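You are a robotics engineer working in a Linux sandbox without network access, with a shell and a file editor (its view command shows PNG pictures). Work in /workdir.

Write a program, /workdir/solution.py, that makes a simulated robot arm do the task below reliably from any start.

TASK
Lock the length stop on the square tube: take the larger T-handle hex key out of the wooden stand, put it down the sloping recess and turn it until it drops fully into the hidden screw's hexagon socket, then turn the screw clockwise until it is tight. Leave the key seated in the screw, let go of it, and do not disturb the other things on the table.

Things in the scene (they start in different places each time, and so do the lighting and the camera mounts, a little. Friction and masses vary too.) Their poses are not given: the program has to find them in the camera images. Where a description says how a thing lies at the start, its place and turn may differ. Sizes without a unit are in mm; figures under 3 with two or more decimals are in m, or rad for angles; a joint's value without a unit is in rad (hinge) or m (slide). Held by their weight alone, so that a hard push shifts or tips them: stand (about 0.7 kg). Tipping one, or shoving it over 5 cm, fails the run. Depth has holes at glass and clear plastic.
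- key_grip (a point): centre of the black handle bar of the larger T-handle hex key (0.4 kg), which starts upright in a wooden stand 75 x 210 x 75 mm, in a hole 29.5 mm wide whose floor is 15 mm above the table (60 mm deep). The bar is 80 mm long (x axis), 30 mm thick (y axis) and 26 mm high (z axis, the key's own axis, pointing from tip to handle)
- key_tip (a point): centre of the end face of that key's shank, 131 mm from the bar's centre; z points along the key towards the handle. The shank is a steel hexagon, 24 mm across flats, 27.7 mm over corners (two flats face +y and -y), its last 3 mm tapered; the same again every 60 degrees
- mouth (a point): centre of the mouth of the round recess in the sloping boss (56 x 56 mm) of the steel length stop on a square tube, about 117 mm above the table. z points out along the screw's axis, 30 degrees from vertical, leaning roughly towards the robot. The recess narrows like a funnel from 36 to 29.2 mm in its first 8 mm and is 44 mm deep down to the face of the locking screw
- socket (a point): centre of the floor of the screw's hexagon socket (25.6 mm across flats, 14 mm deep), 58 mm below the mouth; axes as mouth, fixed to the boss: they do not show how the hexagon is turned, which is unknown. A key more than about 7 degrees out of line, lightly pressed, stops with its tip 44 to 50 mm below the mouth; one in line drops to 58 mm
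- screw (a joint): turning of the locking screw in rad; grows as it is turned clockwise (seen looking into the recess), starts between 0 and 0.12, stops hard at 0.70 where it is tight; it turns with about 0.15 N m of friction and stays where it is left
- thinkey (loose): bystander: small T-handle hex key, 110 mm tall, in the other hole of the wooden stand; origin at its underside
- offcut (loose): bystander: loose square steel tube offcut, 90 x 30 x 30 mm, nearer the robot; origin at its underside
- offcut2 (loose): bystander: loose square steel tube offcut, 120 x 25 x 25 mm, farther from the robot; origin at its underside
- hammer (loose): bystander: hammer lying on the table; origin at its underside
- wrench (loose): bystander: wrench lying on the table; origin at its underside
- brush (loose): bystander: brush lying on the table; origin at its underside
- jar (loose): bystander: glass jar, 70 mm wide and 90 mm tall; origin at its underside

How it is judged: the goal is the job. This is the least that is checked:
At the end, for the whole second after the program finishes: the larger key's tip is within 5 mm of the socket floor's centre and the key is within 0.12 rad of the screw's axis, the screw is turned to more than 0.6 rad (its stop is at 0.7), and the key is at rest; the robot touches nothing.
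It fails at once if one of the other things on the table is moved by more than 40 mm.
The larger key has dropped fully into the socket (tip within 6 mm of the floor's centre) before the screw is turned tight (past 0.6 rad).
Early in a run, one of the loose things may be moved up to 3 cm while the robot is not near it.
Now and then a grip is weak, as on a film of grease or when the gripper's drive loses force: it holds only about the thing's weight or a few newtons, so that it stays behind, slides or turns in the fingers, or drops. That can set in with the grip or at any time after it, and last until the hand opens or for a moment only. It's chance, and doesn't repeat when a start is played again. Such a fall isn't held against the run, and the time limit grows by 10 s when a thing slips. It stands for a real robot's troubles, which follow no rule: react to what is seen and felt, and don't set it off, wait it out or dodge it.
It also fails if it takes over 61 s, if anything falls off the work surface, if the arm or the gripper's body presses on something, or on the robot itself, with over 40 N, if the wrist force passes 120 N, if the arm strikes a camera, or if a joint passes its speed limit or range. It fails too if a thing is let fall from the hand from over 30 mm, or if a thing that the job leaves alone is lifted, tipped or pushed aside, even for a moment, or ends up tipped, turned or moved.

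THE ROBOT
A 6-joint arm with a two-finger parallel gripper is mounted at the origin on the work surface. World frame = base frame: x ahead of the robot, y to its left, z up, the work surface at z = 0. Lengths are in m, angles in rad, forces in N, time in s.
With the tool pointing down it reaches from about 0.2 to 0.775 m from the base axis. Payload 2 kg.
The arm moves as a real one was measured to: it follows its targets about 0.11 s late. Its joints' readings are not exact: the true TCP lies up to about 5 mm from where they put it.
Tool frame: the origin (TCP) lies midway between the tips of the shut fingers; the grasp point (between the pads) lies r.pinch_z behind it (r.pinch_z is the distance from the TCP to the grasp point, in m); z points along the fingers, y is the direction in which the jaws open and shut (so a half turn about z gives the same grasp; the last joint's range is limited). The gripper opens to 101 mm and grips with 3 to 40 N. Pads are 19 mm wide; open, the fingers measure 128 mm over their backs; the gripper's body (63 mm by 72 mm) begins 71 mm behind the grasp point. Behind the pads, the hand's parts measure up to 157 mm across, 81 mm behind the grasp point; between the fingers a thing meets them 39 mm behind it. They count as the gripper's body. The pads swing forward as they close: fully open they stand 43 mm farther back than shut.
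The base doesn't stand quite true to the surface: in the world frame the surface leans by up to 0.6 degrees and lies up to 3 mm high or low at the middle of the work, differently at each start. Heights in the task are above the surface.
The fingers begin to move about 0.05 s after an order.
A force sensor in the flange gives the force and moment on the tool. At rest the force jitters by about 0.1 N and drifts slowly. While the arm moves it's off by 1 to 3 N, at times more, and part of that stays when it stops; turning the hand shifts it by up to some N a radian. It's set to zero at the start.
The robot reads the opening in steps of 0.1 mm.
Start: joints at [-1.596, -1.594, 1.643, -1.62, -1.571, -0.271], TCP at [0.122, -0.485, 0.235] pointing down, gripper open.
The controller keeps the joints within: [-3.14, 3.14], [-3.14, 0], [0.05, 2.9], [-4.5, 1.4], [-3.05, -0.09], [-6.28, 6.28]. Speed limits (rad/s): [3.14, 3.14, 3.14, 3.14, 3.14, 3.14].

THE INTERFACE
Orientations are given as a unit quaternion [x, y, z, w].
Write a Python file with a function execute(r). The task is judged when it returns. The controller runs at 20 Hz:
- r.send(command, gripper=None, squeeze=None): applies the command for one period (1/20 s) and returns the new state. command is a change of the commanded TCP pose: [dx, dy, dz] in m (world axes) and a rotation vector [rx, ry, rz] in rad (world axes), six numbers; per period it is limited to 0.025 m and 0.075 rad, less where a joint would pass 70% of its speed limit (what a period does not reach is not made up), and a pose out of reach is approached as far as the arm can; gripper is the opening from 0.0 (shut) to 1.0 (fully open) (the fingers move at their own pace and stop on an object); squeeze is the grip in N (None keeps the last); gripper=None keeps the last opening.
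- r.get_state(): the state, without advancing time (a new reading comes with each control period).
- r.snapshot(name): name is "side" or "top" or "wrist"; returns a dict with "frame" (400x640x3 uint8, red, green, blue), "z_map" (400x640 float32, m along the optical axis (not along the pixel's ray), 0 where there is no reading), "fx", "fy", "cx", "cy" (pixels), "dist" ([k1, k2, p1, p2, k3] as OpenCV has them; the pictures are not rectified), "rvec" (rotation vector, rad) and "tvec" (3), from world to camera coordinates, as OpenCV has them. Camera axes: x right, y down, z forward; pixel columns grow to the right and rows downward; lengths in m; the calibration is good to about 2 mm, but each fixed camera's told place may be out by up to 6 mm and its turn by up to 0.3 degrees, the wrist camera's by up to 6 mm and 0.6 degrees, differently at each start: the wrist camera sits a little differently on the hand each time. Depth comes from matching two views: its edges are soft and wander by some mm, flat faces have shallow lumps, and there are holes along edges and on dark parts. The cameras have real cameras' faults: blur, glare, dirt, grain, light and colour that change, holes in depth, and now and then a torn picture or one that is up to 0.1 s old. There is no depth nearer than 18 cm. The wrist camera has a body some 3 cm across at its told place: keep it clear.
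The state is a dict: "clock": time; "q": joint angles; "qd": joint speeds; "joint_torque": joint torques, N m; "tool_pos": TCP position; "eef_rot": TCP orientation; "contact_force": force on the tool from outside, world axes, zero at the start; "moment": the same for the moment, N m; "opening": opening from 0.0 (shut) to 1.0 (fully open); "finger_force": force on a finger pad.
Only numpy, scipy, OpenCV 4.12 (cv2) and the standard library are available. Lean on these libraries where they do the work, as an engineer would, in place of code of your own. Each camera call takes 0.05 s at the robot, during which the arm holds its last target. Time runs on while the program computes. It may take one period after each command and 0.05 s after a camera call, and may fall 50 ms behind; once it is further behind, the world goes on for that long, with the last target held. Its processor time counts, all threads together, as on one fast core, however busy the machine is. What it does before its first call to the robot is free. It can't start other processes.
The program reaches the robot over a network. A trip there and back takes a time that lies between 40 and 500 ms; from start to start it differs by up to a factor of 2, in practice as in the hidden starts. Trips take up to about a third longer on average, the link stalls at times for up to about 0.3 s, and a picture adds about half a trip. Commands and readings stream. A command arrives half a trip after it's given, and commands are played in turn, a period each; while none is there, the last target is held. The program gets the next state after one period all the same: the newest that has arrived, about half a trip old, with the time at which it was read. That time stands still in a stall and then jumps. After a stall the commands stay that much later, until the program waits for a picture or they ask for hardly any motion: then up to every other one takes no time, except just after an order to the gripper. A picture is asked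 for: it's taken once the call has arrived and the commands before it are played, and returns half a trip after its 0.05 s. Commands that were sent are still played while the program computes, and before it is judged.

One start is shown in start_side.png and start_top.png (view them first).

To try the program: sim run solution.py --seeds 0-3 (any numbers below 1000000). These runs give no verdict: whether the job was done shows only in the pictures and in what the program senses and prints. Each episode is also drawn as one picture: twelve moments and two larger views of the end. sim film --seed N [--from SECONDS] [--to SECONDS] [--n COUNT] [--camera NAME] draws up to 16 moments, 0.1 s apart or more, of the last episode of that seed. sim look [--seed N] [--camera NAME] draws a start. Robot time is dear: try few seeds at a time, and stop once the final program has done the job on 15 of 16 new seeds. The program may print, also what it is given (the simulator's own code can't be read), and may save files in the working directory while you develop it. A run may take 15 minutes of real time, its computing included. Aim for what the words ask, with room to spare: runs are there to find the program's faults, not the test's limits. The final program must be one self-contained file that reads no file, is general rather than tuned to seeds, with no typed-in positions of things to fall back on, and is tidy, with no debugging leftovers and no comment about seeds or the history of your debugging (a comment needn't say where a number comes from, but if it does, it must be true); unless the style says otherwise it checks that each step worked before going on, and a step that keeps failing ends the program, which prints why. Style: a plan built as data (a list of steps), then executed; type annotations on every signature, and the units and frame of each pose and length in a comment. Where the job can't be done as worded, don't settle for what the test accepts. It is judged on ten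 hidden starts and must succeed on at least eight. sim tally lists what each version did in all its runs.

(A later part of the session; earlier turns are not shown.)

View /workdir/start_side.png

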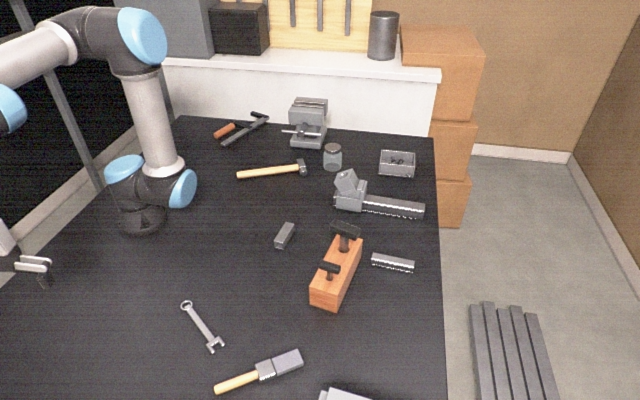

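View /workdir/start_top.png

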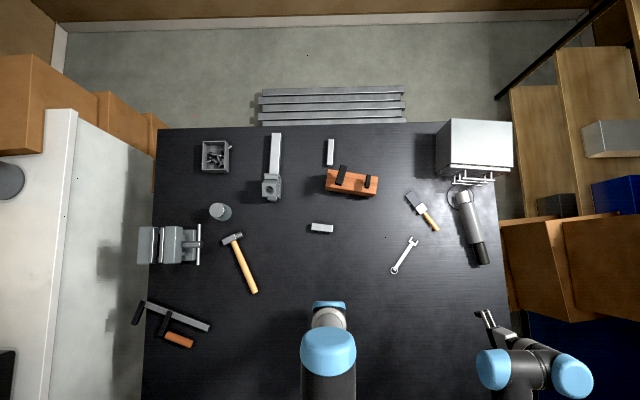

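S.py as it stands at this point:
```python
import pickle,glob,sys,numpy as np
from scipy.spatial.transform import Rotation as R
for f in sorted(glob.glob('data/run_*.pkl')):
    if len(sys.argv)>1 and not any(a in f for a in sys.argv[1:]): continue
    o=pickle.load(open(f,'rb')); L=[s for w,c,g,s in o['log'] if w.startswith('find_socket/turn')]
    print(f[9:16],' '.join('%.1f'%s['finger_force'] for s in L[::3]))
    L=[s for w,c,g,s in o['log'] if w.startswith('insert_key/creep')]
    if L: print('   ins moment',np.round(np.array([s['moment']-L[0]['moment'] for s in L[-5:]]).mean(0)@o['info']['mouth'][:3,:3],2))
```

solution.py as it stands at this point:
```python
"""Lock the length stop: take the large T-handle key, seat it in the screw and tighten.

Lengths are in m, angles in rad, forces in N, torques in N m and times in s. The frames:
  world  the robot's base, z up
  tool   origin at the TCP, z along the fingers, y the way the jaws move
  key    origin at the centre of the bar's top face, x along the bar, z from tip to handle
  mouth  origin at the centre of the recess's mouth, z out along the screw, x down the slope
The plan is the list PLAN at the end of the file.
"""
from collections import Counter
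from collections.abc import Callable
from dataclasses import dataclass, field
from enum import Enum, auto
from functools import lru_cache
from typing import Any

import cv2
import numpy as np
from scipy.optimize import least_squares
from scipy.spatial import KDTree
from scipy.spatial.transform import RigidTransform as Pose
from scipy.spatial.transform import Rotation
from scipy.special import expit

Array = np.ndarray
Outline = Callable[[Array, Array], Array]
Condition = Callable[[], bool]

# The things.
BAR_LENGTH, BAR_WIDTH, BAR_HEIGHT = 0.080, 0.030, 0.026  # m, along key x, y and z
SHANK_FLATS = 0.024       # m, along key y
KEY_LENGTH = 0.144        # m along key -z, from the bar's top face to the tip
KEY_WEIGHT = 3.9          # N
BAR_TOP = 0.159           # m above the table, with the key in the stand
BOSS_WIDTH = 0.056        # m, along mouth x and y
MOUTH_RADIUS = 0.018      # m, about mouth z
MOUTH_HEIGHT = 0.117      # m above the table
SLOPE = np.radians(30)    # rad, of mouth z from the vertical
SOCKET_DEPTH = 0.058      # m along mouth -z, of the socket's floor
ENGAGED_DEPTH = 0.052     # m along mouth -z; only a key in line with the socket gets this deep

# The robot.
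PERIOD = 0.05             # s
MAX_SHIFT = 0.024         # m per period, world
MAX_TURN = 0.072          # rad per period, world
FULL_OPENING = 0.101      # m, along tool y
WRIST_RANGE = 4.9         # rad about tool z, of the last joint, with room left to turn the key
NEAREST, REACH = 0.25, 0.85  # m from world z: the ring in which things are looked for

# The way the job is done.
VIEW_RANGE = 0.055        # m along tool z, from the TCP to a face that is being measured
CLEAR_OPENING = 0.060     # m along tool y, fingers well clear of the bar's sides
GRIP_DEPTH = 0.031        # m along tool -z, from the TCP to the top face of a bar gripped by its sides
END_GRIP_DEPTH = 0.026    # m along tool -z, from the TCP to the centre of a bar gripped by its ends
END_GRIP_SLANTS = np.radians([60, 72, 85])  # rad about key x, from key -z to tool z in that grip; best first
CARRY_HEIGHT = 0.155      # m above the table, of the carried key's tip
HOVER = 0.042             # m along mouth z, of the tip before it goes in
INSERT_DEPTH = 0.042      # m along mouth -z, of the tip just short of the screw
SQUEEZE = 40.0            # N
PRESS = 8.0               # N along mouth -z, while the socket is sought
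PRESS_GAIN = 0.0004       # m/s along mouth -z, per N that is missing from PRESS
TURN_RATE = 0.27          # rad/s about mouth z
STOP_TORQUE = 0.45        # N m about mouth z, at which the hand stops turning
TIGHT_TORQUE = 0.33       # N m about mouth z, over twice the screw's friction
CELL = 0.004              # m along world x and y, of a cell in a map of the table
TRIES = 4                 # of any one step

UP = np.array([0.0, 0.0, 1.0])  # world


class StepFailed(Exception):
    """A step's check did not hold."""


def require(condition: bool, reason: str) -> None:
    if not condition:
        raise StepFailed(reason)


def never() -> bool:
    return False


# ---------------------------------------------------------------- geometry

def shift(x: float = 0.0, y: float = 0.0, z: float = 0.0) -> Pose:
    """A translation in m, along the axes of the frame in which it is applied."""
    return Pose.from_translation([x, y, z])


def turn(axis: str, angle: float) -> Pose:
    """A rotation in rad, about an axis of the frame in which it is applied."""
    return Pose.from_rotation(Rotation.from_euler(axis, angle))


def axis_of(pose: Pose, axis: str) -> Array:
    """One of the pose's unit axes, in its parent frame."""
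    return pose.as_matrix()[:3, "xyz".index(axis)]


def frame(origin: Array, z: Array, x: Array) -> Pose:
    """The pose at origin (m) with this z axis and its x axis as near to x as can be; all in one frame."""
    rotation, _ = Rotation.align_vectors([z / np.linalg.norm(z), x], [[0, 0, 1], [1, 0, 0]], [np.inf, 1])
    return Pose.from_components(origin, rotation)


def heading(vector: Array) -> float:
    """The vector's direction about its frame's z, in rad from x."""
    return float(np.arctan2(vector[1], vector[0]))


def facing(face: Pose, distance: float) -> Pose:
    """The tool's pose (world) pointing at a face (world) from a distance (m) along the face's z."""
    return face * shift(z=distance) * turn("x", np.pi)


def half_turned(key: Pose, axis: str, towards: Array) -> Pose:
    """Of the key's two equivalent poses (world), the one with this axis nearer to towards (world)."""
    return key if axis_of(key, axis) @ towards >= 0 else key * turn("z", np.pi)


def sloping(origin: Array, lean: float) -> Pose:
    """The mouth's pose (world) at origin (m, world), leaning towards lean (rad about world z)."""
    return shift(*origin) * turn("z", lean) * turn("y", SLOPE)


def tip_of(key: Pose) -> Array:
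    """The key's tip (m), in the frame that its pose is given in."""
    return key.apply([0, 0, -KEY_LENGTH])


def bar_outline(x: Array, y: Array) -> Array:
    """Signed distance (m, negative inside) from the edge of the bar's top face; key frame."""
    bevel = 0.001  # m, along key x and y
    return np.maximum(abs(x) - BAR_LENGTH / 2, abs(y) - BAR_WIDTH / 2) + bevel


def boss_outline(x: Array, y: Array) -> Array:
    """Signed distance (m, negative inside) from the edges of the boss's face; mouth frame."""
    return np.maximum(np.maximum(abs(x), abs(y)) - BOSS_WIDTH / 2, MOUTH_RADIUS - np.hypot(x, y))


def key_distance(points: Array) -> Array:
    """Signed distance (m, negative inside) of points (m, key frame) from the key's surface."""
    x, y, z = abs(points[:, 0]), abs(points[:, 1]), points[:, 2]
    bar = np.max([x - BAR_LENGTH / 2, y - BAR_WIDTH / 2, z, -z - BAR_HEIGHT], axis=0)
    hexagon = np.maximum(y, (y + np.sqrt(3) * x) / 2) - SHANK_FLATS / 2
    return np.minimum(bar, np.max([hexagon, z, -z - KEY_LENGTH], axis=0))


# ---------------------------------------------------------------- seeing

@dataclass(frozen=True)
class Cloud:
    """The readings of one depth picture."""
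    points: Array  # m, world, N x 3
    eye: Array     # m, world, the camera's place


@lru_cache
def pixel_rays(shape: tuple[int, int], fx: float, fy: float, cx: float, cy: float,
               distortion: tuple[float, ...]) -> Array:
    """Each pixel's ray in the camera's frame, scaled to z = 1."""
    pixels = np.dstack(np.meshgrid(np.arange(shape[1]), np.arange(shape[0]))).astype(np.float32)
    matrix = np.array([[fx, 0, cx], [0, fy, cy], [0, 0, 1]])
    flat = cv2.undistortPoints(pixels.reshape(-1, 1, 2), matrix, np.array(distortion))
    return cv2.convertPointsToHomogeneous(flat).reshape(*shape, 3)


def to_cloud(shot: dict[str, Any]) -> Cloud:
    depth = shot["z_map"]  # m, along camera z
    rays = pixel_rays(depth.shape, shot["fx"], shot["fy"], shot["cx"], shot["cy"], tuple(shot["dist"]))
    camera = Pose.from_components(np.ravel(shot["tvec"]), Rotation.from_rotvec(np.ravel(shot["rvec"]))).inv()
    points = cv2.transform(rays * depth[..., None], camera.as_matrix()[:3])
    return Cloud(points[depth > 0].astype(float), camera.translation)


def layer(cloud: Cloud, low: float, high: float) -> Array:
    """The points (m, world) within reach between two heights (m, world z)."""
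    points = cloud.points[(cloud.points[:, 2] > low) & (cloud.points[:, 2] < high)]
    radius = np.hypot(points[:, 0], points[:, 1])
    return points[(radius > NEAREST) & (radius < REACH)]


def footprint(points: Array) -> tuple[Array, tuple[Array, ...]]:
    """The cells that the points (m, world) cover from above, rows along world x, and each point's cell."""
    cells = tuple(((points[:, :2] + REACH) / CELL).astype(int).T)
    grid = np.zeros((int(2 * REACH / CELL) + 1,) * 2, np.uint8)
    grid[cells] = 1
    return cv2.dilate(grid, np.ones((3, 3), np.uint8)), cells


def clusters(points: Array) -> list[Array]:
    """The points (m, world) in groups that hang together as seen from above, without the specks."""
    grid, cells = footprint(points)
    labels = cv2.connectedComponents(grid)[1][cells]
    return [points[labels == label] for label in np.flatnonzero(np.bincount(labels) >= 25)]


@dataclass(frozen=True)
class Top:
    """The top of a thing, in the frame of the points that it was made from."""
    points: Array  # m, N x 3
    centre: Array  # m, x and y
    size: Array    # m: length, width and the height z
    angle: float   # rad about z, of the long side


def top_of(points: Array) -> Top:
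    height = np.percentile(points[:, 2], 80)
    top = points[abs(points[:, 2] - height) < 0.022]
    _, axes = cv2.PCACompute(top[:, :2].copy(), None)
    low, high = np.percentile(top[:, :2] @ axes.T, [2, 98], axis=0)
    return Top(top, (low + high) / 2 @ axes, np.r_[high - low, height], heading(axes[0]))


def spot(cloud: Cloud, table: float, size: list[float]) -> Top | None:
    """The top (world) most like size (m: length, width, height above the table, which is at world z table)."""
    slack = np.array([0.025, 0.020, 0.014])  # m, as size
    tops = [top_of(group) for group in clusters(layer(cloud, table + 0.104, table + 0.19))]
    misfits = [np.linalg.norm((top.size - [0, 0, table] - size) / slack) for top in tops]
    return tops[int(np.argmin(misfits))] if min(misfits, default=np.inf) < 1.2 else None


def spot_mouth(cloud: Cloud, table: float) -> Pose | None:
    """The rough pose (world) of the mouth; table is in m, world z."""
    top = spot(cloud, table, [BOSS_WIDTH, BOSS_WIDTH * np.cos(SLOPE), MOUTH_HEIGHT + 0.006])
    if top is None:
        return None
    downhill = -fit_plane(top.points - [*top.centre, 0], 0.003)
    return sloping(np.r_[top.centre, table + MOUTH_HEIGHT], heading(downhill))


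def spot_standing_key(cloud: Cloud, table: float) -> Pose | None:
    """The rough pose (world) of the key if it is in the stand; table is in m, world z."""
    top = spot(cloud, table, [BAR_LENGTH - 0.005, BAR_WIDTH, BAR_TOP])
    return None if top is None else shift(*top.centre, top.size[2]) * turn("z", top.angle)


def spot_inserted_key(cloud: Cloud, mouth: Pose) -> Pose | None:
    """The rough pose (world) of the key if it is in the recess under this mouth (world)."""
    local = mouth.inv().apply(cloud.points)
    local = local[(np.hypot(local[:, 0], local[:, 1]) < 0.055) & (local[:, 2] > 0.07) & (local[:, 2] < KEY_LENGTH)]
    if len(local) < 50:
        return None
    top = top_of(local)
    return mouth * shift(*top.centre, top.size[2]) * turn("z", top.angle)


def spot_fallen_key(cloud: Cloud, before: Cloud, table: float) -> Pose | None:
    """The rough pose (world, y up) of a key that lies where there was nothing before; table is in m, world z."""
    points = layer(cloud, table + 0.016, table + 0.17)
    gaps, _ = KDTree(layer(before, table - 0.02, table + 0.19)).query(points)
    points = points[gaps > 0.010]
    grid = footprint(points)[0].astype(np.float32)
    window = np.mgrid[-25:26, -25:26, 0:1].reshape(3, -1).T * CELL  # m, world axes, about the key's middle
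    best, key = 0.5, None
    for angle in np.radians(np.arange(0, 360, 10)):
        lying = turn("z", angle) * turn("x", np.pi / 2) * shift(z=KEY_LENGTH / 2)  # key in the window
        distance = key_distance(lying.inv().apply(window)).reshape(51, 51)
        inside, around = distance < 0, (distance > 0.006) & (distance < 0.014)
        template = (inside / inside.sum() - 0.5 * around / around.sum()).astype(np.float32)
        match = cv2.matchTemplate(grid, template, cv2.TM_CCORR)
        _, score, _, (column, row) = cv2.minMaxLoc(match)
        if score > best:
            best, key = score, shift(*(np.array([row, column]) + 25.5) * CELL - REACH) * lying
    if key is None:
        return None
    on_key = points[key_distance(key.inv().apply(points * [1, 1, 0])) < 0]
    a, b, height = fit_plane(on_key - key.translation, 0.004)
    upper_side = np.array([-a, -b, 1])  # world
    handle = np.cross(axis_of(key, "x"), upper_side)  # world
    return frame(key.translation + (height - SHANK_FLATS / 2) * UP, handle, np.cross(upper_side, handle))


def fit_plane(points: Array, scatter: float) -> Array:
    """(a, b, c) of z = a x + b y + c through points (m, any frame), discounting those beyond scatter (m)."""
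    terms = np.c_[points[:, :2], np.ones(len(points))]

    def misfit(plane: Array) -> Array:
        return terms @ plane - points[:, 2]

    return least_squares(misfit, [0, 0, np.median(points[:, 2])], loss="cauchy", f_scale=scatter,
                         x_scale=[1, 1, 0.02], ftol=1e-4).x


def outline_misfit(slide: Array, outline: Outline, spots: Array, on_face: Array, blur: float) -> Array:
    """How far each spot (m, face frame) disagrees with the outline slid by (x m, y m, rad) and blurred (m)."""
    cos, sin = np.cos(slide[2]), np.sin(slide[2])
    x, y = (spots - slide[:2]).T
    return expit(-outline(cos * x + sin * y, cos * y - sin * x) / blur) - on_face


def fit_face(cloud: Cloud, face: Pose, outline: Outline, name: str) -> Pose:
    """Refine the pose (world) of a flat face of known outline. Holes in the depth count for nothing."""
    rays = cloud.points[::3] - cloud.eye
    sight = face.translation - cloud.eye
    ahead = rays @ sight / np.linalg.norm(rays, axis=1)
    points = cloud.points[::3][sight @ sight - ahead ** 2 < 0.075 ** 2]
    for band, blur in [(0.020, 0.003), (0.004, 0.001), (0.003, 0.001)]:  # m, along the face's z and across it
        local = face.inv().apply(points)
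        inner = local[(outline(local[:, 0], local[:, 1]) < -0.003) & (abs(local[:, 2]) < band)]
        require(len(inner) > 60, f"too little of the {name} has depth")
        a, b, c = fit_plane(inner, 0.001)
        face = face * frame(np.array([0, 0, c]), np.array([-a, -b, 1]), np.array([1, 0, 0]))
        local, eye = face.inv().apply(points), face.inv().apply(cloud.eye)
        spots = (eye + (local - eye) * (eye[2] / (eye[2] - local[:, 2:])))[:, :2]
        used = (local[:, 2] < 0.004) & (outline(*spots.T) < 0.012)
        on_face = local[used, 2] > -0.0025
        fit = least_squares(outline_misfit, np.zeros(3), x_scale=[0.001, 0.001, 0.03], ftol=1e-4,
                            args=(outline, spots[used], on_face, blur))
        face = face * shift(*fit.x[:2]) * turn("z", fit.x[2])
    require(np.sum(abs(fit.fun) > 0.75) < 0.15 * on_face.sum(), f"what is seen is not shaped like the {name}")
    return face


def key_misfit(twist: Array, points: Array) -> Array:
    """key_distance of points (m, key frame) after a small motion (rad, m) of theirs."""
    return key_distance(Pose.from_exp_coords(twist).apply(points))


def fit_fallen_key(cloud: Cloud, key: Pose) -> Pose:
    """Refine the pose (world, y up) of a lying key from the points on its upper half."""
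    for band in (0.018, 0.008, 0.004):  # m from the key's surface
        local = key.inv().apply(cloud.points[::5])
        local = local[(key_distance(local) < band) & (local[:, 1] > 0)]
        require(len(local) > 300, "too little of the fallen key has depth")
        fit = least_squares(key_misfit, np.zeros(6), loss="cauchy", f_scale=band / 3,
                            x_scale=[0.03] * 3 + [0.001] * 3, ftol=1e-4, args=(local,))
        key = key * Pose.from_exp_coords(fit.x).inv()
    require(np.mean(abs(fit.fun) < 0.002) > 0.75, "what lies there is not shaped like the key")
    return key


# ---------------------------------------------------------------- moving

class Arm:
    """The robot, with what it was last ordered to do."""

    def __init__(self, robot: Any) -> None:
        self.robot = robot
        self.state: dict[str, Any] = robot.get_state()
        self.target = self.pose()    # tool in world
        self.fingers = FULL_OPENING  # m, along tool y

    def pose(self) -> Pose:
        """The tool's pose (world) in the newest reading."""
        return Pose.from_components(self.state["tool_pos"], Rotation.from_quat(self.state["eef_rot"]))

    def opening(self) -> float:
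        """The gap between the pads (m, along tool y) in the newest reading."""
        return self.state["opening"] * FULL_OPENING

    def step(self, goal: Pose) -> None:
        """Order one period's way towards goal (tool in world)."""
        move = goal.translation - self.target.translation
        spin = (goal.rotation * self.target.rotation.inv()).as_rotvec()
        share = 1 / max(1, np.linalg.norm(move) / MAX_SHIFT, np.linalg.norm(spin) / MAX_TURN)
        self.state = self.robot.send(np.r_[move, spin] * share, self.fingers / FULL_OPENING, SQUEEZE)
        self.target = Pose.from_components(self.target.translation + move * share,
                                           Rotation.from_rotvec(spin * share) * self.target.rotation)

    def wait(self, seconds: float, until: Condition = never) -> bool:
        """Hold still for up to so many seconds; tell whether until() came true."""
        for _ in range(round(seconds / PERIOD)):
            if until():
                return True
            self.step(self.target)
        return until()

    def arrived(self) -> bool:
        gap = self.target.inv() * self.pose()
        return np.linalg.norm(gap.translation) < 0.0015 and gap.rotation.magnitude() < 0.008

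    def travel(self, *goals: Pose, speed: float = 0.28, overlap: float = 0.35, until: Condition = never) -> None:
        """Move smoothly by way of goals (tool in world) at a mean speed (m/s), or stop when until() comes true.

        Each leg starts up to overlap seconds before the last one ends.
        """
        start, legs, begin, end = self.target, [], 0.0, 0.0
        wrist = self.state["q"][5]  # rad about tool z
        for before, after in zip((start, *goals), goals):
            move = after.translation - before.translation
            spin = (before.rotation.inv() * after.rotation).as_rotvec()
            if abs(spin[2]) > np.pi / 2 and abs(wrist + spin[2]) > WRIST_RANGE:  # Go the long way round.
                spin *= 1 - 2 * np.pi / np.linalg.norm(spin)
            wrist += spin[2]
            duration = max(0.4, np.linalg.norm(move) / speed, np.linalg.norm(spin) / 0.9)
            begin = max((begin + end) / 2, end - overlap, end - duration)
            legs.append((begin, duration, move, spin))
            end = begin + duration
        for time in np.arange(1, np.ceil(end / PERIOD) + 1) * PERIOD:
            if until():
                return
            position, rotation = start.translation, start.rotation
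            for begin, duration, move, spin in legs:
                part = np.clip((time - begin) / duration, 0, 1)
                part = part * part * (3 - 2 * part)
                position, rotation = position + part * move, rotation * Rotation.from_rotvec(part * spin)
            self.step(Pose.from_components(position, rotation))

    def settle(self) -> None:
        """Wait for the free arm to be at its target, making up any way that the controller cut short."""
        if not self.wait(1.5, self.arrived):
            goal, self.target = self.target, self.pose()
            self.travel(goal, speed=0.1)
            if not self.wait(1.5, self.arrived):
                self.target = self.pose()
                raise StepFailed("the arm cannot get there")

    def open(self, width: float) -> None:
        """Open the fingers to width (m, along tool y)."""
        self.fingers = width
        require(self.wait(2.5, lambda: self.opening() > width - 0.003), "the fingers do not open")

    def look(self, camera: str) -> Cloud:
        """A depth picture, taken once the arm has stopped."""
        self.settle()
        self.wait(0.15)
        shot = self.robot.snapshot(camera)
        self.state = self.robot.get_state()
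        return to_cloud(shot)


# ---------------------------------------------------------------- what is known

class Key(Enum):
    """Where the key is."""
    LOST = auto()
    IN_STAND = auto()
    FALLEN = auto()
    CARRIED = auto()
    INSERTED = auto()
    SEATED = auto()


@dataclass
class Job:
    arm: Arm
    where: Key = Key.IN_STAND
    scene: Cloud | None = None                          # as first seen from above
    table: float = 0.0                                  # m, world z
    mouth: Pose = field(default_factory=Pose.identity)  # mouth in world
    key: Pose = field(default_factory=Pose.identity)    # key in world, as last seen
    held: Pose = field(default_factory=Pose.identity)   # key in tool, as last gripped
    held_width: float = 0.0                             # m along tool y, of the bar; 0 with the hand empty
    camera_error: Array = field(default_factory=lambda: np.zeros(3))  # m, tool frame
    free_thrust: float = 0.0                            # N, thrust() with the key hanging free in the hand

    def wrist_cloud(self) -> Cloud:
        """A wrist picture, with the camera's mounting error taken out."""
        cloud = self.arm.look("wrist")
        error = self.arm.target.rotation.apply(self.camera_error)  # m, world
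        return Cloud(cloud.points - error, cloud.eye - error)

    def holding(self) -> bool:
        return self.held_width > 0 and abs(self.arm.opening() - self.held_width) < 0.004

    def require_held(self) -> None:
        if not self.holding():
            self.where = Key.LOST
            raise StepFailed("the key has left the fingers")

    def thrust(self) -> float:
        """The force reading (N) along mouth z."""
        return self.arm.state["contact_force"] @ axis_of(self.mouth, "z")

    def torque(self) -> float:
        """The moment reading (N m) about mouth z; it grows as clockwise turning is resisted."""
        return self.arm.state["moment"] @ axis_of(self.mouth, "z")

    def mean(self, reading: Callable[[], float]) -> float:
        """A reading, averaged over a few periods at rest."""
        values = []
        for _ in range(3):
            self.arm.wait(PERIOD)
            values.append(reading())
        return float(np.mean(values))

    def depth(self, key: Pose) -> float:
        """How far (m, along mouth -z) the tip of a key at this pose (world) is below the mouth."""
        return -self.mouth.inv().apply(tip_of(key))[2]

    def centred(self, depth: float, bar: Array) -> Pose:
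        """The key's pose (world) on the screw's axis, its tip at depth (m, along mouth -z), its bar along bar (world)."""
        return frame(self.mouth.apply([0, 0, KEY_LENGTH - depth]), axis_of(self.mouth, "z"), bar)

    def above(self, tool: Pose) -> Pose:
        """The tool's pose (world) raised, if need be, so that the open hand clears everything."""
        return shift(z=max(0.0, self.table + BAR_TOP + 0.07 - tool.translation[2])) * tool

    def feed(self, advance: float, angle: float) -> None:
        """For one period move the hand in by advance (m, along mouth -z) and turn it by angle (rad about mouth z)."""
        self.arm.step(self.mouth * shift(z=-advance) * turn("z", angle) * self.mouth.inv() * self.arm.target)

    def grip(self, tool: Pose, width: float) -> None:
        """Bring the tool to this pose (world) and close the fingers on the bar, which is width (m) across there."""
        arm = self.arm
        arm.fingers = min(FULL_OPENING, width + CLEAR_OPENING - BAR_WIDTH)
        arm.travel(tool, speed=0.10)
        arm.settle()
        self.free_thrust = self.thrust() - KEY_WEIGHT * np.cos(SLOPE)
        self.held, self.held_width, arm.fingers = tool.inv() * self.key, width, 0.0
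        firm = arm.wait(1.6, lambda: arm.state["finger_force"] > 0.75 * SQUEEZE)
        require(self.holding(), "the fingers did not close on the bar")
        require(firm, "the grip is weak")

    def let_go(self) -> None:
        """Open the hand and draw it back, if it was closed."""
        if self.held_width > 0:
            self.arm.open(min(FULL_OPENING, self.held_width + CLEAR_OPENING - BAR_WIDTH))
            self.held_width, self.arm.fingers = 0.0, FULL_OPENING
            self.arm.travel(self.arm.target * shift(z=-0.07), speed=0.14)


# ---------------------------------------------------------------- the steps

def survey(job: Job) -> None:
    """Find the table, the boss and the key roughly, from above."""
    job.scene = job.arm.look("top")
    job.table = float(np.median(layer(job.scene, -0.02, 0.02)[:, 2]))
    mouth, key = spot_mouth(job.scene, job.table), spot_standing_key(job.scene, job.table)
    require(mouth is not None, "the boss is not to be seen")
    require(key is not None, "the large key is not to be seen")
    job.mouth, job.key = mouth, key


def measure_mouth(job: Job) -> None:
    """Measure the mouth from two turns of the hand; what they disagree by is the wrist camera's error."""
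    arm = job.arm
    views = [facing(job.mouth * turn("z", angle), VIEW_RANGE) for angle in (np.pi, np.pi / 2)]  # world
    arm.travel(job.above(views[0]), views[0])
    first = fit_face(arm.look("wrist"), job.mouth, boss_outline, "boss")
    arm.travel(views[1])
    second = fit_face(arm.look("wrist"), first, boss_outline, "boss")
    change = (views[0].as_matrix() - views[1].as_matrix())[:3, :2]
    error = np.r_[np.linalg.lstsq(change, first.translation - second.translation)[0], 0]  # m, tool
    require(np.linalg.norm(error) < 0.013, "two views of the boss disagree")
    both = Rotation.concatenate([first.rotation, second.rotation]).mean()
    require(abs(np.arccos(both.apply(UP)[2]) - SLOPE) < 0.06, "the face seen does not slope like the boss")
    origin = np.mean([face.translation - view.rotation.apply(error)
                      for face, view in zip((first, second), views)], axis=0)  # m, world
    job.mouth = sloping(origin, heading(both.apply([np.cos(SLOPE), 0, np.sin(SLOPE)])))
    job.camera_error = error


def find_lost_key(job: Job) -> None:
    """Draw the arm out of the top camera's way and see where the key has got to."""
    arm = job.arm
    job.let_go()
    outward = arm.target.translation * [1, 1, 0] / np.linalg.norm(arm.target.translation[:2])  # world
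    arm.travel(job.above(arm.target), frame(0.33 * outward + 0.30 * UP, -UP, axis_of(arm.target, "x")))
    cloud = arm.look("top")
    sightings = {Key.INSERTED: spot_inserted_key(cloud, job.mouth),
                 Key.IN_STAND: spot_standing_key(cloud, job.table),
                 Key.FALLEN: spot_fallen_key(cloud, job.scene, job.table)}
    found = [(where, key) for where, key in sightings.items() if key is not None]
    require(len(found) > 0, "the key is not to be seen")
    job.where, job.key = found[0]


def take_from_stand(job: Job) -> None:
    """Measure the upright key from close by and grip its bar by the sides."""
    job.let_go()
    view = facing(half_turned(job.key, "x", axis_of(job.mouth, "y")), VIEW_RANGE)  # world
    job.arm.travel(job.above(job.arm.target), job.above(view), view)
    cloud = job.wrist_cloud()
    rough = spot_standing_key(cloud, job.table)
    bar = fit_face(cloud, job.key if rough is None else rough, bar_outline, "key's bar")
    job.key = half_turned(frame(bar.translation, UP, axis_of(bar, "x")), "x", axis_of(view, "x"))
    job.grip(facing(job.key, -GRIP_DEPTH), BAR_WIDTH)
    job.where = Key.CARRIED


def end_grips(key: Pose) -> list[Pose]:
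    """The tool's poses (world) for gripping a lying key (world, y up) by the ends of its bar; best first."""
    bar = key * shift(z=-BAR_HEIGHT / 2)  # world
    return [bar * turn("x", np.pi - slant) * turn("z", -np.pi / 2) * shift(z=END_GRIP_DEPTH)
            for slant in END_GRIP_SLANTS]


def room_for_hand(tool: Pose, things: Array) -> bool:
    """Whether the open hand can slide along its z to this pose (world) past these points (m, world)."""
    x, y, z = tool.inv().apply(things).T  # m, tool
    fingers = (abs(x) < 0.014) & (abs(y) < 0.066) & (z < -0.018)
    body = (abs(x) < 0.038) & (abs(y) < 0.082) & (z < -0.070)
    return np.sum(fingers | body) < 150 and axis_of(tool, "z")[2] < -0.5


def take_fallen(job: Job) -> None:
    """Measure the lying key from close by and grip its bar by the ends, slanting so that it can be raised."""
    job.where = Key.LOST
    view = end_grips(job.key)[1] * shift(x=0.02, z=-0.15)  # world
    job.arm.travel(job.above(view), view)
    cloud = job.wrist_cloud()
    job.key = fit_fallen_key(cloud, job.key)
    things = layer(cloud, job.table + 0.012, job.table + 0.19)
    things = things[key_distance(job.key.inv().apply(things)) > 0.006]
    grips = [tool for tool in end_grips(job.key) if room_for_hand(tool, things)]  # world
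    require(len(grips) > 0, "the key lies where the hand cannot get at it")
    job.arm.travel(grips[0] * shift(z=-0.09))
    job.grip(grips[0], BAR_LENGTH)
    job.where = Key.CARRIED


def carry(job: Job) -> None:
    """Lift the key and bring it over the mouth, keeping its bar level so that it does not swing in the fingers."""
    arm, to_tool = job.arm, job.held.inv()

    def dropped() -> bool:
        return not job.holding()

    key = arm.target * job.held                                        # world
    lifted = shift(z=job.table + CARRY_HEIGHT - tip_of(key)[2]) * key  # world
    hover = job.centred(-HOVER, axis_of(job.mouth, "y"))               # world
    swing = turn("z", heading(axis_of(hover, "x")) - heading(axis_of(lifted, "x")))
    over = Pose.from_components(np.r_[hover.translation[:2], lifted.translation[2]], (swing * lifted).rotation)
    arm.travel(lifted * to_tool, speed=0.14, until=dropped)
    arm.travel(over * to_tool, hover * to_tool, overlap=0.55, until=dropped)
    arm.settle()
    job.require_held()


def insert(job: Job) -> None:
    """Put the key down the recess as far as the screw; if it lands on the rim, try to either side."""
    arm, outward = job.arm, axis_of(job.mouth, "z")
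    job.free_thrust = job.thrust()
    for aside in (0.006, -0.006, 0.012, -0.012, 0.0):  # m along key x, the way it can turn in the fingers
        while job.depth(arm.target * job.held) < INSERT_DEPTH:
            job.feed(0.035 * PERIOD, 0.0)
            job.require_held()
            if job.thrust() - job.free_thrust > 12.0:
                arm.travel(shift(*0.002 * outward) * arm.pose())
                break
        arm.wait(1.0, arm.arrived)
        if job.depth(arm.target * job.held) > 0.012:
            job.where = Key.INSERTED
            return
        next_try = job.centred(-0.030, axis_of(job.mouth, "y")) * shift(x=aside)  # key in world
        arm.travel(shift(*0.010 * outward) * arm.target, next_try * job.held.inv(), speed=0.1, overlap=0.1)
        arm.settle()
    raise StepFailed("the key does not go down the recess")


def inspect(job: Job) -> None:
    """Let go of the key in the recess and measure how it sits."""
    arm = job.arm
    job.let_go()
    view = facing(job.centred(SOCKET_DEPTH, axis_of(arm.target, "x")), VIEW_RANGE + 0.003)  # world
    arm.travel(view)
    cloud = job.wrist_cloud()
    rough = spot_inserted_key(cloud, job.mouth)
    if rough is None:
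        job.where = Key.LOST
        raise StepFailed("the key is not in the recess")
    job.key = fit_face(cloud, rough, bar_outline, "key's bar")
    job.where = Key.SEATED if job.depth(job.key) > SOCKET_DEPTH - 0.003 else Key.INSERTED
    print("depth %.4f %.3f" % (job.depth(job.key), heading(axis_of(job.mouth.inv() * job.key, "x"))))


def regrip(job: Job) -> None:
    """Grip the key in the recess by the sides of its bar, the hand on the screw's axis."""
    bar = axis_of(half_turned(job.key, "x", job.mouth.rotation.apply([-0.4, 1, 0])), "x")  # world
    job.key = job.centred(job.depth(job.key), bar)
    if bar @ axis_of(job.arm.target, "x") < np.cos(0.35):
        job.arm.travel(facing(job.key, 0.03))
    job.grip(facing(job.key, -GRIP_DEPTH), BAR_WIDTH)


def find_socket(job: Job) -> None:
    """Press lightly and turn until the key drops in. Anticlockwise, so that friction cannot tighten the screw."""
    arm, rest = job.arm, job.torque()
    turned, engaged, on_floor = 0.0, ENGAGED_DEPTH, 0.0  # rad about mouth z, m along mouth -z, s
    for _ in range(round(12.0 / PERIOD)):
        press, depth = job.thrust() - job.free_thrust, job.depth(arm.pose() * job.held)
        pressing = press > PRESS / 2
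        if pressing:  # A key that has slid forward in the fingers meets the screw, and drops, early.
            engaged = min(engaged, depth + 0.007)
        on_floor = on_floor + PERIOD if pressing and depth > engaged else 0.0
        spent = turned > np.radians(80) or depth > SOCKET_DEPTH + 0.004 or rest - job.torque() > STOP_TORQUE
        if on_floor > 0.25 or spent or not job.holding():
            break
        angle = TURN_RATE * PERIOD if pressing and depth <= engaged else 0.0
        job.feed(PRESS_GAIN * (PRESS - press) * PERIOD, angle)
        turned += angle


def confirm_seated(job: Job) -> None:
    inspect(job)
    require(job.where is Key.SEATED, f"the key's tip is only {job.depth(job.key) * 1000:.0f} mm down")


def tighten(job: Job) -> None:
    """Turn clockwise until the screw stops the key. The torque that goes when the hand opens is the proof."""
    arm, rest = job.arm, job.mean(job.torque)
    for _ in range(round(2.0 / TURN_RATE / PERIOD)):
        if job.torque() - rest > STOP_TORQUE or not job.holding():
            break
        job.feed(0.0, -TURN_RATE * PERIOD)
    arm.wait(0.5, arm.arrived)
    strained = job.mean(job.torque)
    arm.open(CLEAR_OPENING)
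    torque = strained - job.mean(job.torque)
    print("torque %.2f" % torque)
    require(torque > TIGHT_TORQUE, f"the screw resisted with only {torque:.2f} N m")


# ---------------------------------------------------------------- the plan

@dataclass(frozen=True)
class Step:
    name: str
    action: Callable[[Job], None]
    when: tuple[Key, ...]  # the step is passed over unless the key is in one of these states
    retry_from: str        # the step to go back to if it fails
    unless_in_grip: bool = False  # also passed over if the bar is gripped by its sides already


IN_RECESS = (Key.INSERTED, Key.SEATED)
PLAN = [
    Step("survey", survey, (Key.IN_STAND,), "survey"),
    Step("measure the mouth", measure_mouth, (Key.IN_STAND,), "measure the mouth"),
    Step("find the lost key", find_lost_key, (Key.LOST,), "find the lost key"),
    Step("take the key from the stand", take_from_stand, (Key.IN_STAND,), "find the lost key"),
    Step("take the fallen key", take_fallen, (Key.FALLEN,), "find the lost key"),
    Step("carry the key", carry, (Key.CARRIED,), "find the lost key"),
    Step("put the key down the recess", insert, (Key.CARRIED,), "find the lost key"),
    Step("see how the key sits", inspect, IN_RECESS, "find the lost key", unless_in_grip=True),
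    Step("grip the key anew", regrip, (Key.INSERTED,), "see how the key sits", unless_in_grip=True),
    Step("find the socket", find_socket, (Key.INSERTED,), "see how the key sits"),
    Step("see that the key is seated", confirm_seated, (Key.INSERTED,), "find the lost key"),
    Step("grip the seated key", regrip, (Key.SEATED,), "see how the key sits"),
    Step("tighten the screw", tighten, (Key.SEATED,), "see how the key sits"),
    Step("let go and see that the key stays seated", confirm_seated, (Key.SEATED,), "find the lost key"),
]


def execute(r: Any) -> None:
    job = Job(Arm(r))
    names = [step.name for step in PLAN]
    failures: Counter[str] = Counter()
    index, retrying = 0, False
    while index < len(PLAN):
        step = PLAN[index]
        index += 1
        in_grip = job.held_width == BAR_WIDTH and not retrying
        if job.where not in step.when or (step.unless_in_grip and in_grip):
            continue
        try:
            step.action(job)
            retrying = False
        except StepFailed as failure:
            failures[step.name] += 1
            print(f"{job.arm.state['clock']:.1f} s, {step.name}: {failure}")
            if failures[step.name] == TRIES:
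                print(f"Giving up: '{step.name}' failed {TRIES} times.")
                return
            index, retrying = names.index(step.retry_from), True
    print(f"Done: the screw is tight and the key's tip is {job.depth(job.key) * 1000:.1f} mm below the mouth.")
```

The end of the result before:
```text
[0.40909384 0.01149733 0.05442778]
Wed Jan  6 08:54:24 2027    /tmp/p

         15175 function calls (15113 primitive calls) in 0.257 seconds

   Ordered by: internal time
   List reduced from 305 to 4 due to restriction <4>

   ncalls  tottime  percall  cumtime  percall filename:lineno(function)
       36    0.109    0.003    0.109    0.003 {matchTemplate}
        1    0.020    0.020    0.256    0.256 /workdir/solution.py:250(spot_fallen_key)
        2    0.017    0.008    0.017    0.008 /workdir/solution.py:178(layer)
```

```bash
cd /workdir; cat > M.py <<'E'
import pickle,glob,sys,numpy as np,solution as S
from solution import *
np.set_printoptions(precision=1,suppress=True,linewidth=200)
ls=S.least_squares; last={}
def spy(f,x,**k):
    r=ls(f,x,**k)
    if f is S.outline_misfit: last['v']=(int(k['args'][2].sum()),round(np.sum(abs(r.fun)>.75)/k['args'][2].sum(),3))
    return r
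S.least_squares=spy
for f in sorted(glob.glob('data/run_*.pkl')):
    o=pickle.load(open(f,'rb')); I=o['info']; tb=I['table']; sc=to_cloud(o['shots'][0][2]); M=Pose.from_matrix(I['mouth'])
    tops=[top_of(g) for g in clusters(layer(sc,tb+.104,tb+.19))]; out=[]
    for size in ([BOSS_WIDTH, BOSS_WIDTH*np.cos(SLOPE), MOUTH_HEIGHT+.006],[.075,.03,BAR_TOP]):
        m=[np.linalg.norm((t.size-[0,0,tb]-size)/[.025,.02,.014]) for t in tops]; out.append((np.round(sorted(m)[:2],2).tolist(),len(tops[np.argmin(m)].points)))
    m0=spot_mouth(sc,tb); d=M.inv()*m0; fits=[]
    for w,n,c,s in o['shots'][1:]:
        cl=to_cloud(c)
        if w.startswith('measure_mouth'): fit_face(cl,m0,boss_outline,'')
        elif w.startswith(('measure_key','take_from')): p=fit_face(cl,spot_standing_key(cl,tb),bar_outline,''); fits.append(np.degrees(axis_of(p,'z')[:2]).round(1).tolist())
        elif 'seated' in w or 'inspect' in w: fit_face(cl,spot_inserted_key(cl,M),bar_outline,'')
        else: continue
        fits.append(last['v'])
    print(f[9:16],int(o['shots'][0][2]['frame'].mean()),out,d.translation*1000,round(np.degrees(d.rotation.magnitude())),str(fits).replace('np.float64',''))
E
python3 M.py
```

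```text
495_313 32 [([0.32, 1.46], 131), ([0.5, 2.82], 92)] [-14.6   7.7  -2.8] 6 [(1899, (0.032)), (1922, (0.028)), [0.8, 0.0], (2006, (0.023)), (1927, (0.017)), (1916, (0.03))]
518_190 105 [([0.34, 1.68], 144), ([0.51, 2.48], 111)] [-11.3   1.7  -7.1] 1 [(1980, (0.026)), (2121, (0.015)), [-0.2, -0.3], (2049, (0.01)), (2167, (0.01)), (2177, (0.012))]
520_096 115 [([0.59, 1.46], 142), ([0.46, 2.48], 113)] [-13.6   2.1  -9.2] 16 [(2007, (0.029)), (2045, (0.008)), [-0.0, 0.2], (1944, (0.022)), (2177, (0.018)), (2228, (0.015))]
520_140 170 [([0.13, 1.47], 129), ([0.57, 2.73], 102)] [-8.9  4.1  1.5] 10 [(1777, (0.037)), (1998, (0.025)), [-0.2, -0.2], (1842, (0.017)), (1887, (0.021)), (1895, (0.013)), (1887, (0.021))]
540_204 167 [([0.49, 1.54], 136), ([0.42, 2.85], 123)] [-15.2  -1.1 -10.5] 6 [(2058, (0.015)), (2194, (0.009)), [0.6, 0.4], (1951, (0.01)), (1971, (0.007)), (1932, (0.018))]
569_250 74 [([0.22, 1.65], 104), ([0.46, 2.94], 111)] [-12.5   5.6  -1.6] 13 [(1881, (0.046)), (1957, (0.016)), [1.3, -0.2], (1953, (0.022)), (2114, (0.016)), (2148, (0.019))]
587_175 119 [([0.21, 1.52], 152), ([0.34, 2.9], 128)] [-15.1  -0.3  -5.7] 10 [(2027, (0.006)), (1919, (0.024)), [1.0, -0.7], (1850, (0.022)), (2061, (0.019)), (2109, (0.016))]
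591_174 131 [([0.32, 1.73], 120), ([0.18, 2.96], 138)] [-10.7   1.5  -2.1] 9 [(1947, (0.031)), (2181, (0.028)), [0.4, -0.3], (1992, (0.019)), (2239, (0.019)), (2223, (0.013))]
604_067 124 [([0.17, 1.67], 84), ([0.48, 2.9], 128)] [-9.6 -0.  -3.3] 3 [(1909, (0.036)), (2044, (0.028)), [0.7, 0.1], (1998, (0.015))]
610_098 83 [([0.15, 1.53], 104), ([0.33, 2.77], 115)] [-10.9   0.3  -9.2] 5 [(2028, (0.029)), (2149, (0.015)), [0.4, 0.2], (2043, (0.016)), (2111, (0.015)), (2164, (0.014))]
627_238 71 [([0.75, 1.5], 157), ([0.29, 2.95], 124)] [-18.1   1.6  -3.8] 13 [(1817, (0.021)), (2102, (0.029)), [0.1, -0.6], (1882, (0.011)), (1866, (0.016)), (1911, (0.021))]
648_112 92 [([0.25, 1.73], 101), ([0.43, 3.06], 106)] [-9.2 -9.5 -3.5] 15 [(2084, (0.012)), (1932, (0.038)), [1.3, 0.5], (1996, (0.013)), (2128, (0.016)), (2115, (0.017))]
```

```bash
cd /workdir; python3 - <<'E'
s=open('solution.py').read()
def rep(a,b):
    global s
    assert s.count(a)==1,a
    s=s.replace(a,b)
rep('''    print("depth %.4f %.3f" % (job.depth(job.key), heading(axis_of(job.mouth.inv() * job.key, "x"))))\n''','')
rep('''    print("torque %.2f" % torque)
    require(torque > TIGHT_TORQUE, f"the screw resisted with only {torque:.2f} N m")
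''','''    require(job.end_torque > TIGHT_TORQUE, f"the screw resisted with only {job.end_torque:.2f} N m")
''')
rep("    torque = strained - job.mean(job.torque)\n","    job.end_torque = strained - job.mean(job.torque)\n")
rep("hanging free in the hand\n","hanging free in the hand\n    end_torque: float = 0.0                             # N m about mouth z, with which the screw last resisted\n")
rep('''    print(f"Done: the screw is tight and the key's tip is {job.depth(job.key) * 1000:.1f} mm below the mouth.")''',
'''    print(f"Done: the screw stopped the key at {job.end_torque:.2f} N m, "
          f"and the key's tip is {job.depth(job.key) * 1000:.1f} mm below the mouth.")''')
rep('''    """Find the table, the boss and the key roughly, from above."""''','''    """Find the table, the boss and the key roughly: from above or, failing that, from the side."""''')
rep('''    require(mouth is not None, "the boss''','''    if mouth is None or key is None:
        side = job.arm.look("side")
        mouth = spot_mouth(side, job.table) if mouth is None else mouth
        key = spot_standing_key(side, job.table) if key is None else key
    require(mouth is not None, "the boss''')
rep('''    job.table = float(np.median(layer(job.scene, -0.02, 0.02)[:, 2]))
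''','''    level = layer(job.scene, -0.02, 0.02)  # m, world z
    require(len(level) > 1000, "the table is not to be seen")
    job.table = float(np.median(level[:, 2]))
''')
# units and frames beside the remaining lengths
rep("clusters(layer(cloud, table + 0.104, table + 0.19))]","clusters(layer(cloud, table + TALL, table + TALLEST))]")
rep("CELL = 0.004 ","TALL = 0.104              # m above the table: higher than the stand and the jar, lower than the boss\nTALLEST = 0.19            # m above the table: higher than any of the things\nCELL = 0.004 ")
rep("points = layer(cloud, table + 0.016, table + 0.17)\n","points = layer(cloud, table + 0.016, table + TALLEST)  # m, world z\n")
rep("KDTree(layer(before, table - 0.02, table + 0.19)).query(points)\n    points = points[gaps > 0.010]","KDTree(layer(before, table - 0.02, table + TALLEST)).query(points)  # m, world z\n    points = points[gaps > 0.010]  # m, world")
rep("job.table + 0.012, job.table + 0.19)\n","job.table + 0.012, job.table + TALLEST)  # m, world z\n")
rep("things)) > 0.006]\n","things)) > 0.006]  # m from the key's surface\n")
rep("height) < 0.022]\n","height) < 0.022]  # m, along z\n")
rep("[*top.centre, 0], 0.003)\n","[*top.centre, 0], 0.003)  # m, world\n")
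rep("MOUTH_HEIGHT + 0.006])\n","MOUTH_HEIGHT + 0.006])  # m, as in spot\n")
rep("[BAR_LENGTH - 0.005, BAR_WIDTH, BAR_TOP])\n","[BAR_LENGTH - 0.005, BAR_WIDTH, BAR_TOP])  # m, as in spot\n")
rep('''    local = mouth.inv().apply(cloud.points)
    local = local[(np.hypot(local[:, 0], local[:, 1]) < 0.055) & (local[:, 2] > 0.07) & (local[:, 2] < KEY_LENGTH)]
''','''    local = mouth.inv().apply(cloud.points)
    x, y, z = local.T
    local = local[(np.hypot(x, y) < 0.055) & (z > 0.07) & (z < KEY_LENGTH)]  # m, mouth
''')
rep("(distance < 0.014)\n","(distance < 0.014)  # m from the key's surface\n")
rep("key.translation, 0.004)\n","key.translation, 0.004)  # m, world\n")
rep("< 0.075 ** 2]\n","< 0.075 ** 2]  # m from the line of sight\n")
rep("        local = face.inv().apply(points)\n","        local = face.inv().apply(points)  # m, face frame, as are the lengths below\n")
rep("        local = key.inv().apply(cloud.points[::5])\n","        local = key.inv().apply(cloud.points[::5])  # m, key frame, as are the lengths below\n")
rep("        gap = self.target.inv() * self.pose()\n","        gap = self.target.inv() * self.pose()  # m and rad, tool\n")
rep("self.opening() > width - 0.003), \"the fingers do not open\")","self.opening() > width - FINGER_SLACK), \"the fingers do not open\")")
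rep("self.held_width) < 0.004","self.held_width) < FINGER_SLACK")
rep("WRIST_RANGE = ","FINGER_SLACK = 0.004      # m along tool y, by which the opening may differ from what is expected\nWRIST_RANGE = ")
rep("BAR_TOP + 0.07 - tool.translation[2])) * tool","BAR_TOP + 0.07 - tool.translation[2])) * tool  # m, world z")
rep("shift(z=-0.07), speed=0.14)","shift(z=-0.07), speed=0.14)  # m, tool")
rep('''    require(np.linalg.norm(error) < 0.013, "two views of the boss disagree")''','''    require(np.linalg.norm(error) < 0.013, "two views of the boss disagree")  # m, tool''')
rep('''    arm.travel(job.above(arm.target), frame(0.33 * outward + 0.30 * UP, -UP, axis_of(arm.target, "x")))''','''    parked = frame(0.33 * outward + 0.30 * UP, -UP, axis_of(arm.target, "x"))  # m, tool in world
    arm.travel(job.above(arm.target), parked)''')
rep("shift(x=0.02, z=-0.15)  # world","shift(x=0.02, z=-0.15)  # m along the tool's axes; tool in world")
rep("shift(z=-0.09))\n","shift(z=-0.09))  # m, tool\n")
rep("* arm.pose())\n                break","* arm.pose())  # m, along mouth z\n                break")
rep("job.feed(0.035 * PERIOD, 0.0)","job.feed(INSERT_SPEED * PERIOD, 0.0)")
rep("job.free_thrust > 12.0:","job.free_thrust > BLOCKED:")
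rep("SQUEEZE = 40.0 ","INSERT_SPEED = 0.035      # m/s along mouth -z\nBLOCKED = 12.0            # N along mouth z, at which the key is taken to have met something\nSQUEEZE = 40.0 ")
rep("job.held) > 0.012:\n","job.held) > 0.012:  # m along mouth -z: past the funnel\n")
rep("shift(x=aside)  # key in world","shift(x=aside)  # m, key in world")
rep("        arm.travel(shift(*0.010 * outward) * arm.target, next_try","        clear = shift(*0.010 * outward) * arm.target  # m, tool in world\n        arm.travel(clear, next_try")
rep("VIEW_RANGE + 0.003)  # world","VIEW_RANGE)  # world")
rep("SOCKET_DEPTH - 0.003 else Key.INSERTED","SEATED_DEPTH else Key.INSERTED")
rep("ENGAGED_DEPTH = ","SEATED_DEPTH = 0.055      # m along mouth -z, the least at which the key counts as fully in\nENGAGED_DEPTH = ")
rep("facing(job.key, 0.03))\n","facing(job.key, 0.03))  # m, along key z\n")
rep("depth + 0.007)\n","depth + 0.007)  # m, along mouth -z\n")
rep('''        spent = turned > np.radians(80) or depth > SOCKET_DEPTH + 0.004 or rest - job.torque() > STOP_TORQUE
        if on_floor > 0.25 or spent or not job.holding():''','''        slipping = depth > SOCKET_DEPTH + 0.004 or not job.holding()  # m, along mouth -z
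        if on_floor > 0.25 or slipping or turned > SEARCH_TURN or rest - job.torque() > STOP_TORQUE:''')
rep("STOP_TORQUE = ","SEARCH_TURN = np.radians(80)  # rad about mouth z, well over the hexagon's 60 degrees\nTIGHTEN_TURN = 2.0        # rad about mouth z, well over the screw's travel and the key's play\nSTOP_TORQUE = ")
rep("round(2.0 / TURN_RATE / PERIOD)","round(TIGHTEN_TURN / TURN_RATE / PERIOD)")
rep('''def confirm_seated(job: Job) -> None:
''','''def confirm_seated(job: Job) -> None:
    """Let go and check by eye that the key's tip is on the socket's floor."""
''')
rep('''class Job:
''','''class Job:
    """The arm and what is known of the things, with the moves that several steps share."""
''')
rep('''    """Press lightly and turn until the key drops in. Anticlockwise, so that friction cannot tighten the screw."""''',
'''    """Press lightly and turn until the key drops in; the next step checks that it has.

    The turn is anticlockwise, so that the rubbing tip cannot drag the screw tight.
    """''')
open('solution.py','w').write(s)
E
awk 'length>120{print FILENAME": "FNR}' solution.py; python3 -m pyflakes solution.py 2>&1 | head -3
python3 - <<'E'
import pickle,glob,sys; sys.path.insert(0,'/workdir')
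from solution import *
rng=np.random.default_rng(0); bad=0;n=0
for f in sorted(glob.glob('/workdir/data/run_*.pkl')):
    o=pickle.load(open(f,'rb')); m0=spot_mouth(to_cloud(o['shots'][0][2]),o['info']['table']); c=to_cloud(o['shots'][1][2]); ref=fit_face(c,m0,boss_outline,'')
    for i in range(8):
        g=sloping(m0.translation+rng.normal(0,[.005,.005,.003]),heading(axis_of(m0,'z'))+rng.normal(0,.15)); n+=1
        try:
            d=ref.inv()*fit_face(c,g,boss_outline,'')
            if np.linalg.norm(d.translation)>.0005 or d.rotation.magnitude()>.02: print('off',d.translation,d.rotation.as_rotvec(),(ref.inv()*g).translation)
        except StepFailed as e: print(e,(ref.inv()*g).translation.round(3),(ref.inv()*g).rotation.as_rotvec().round(2))
print(n)
E
```

```text
solution.py: 496
96
```

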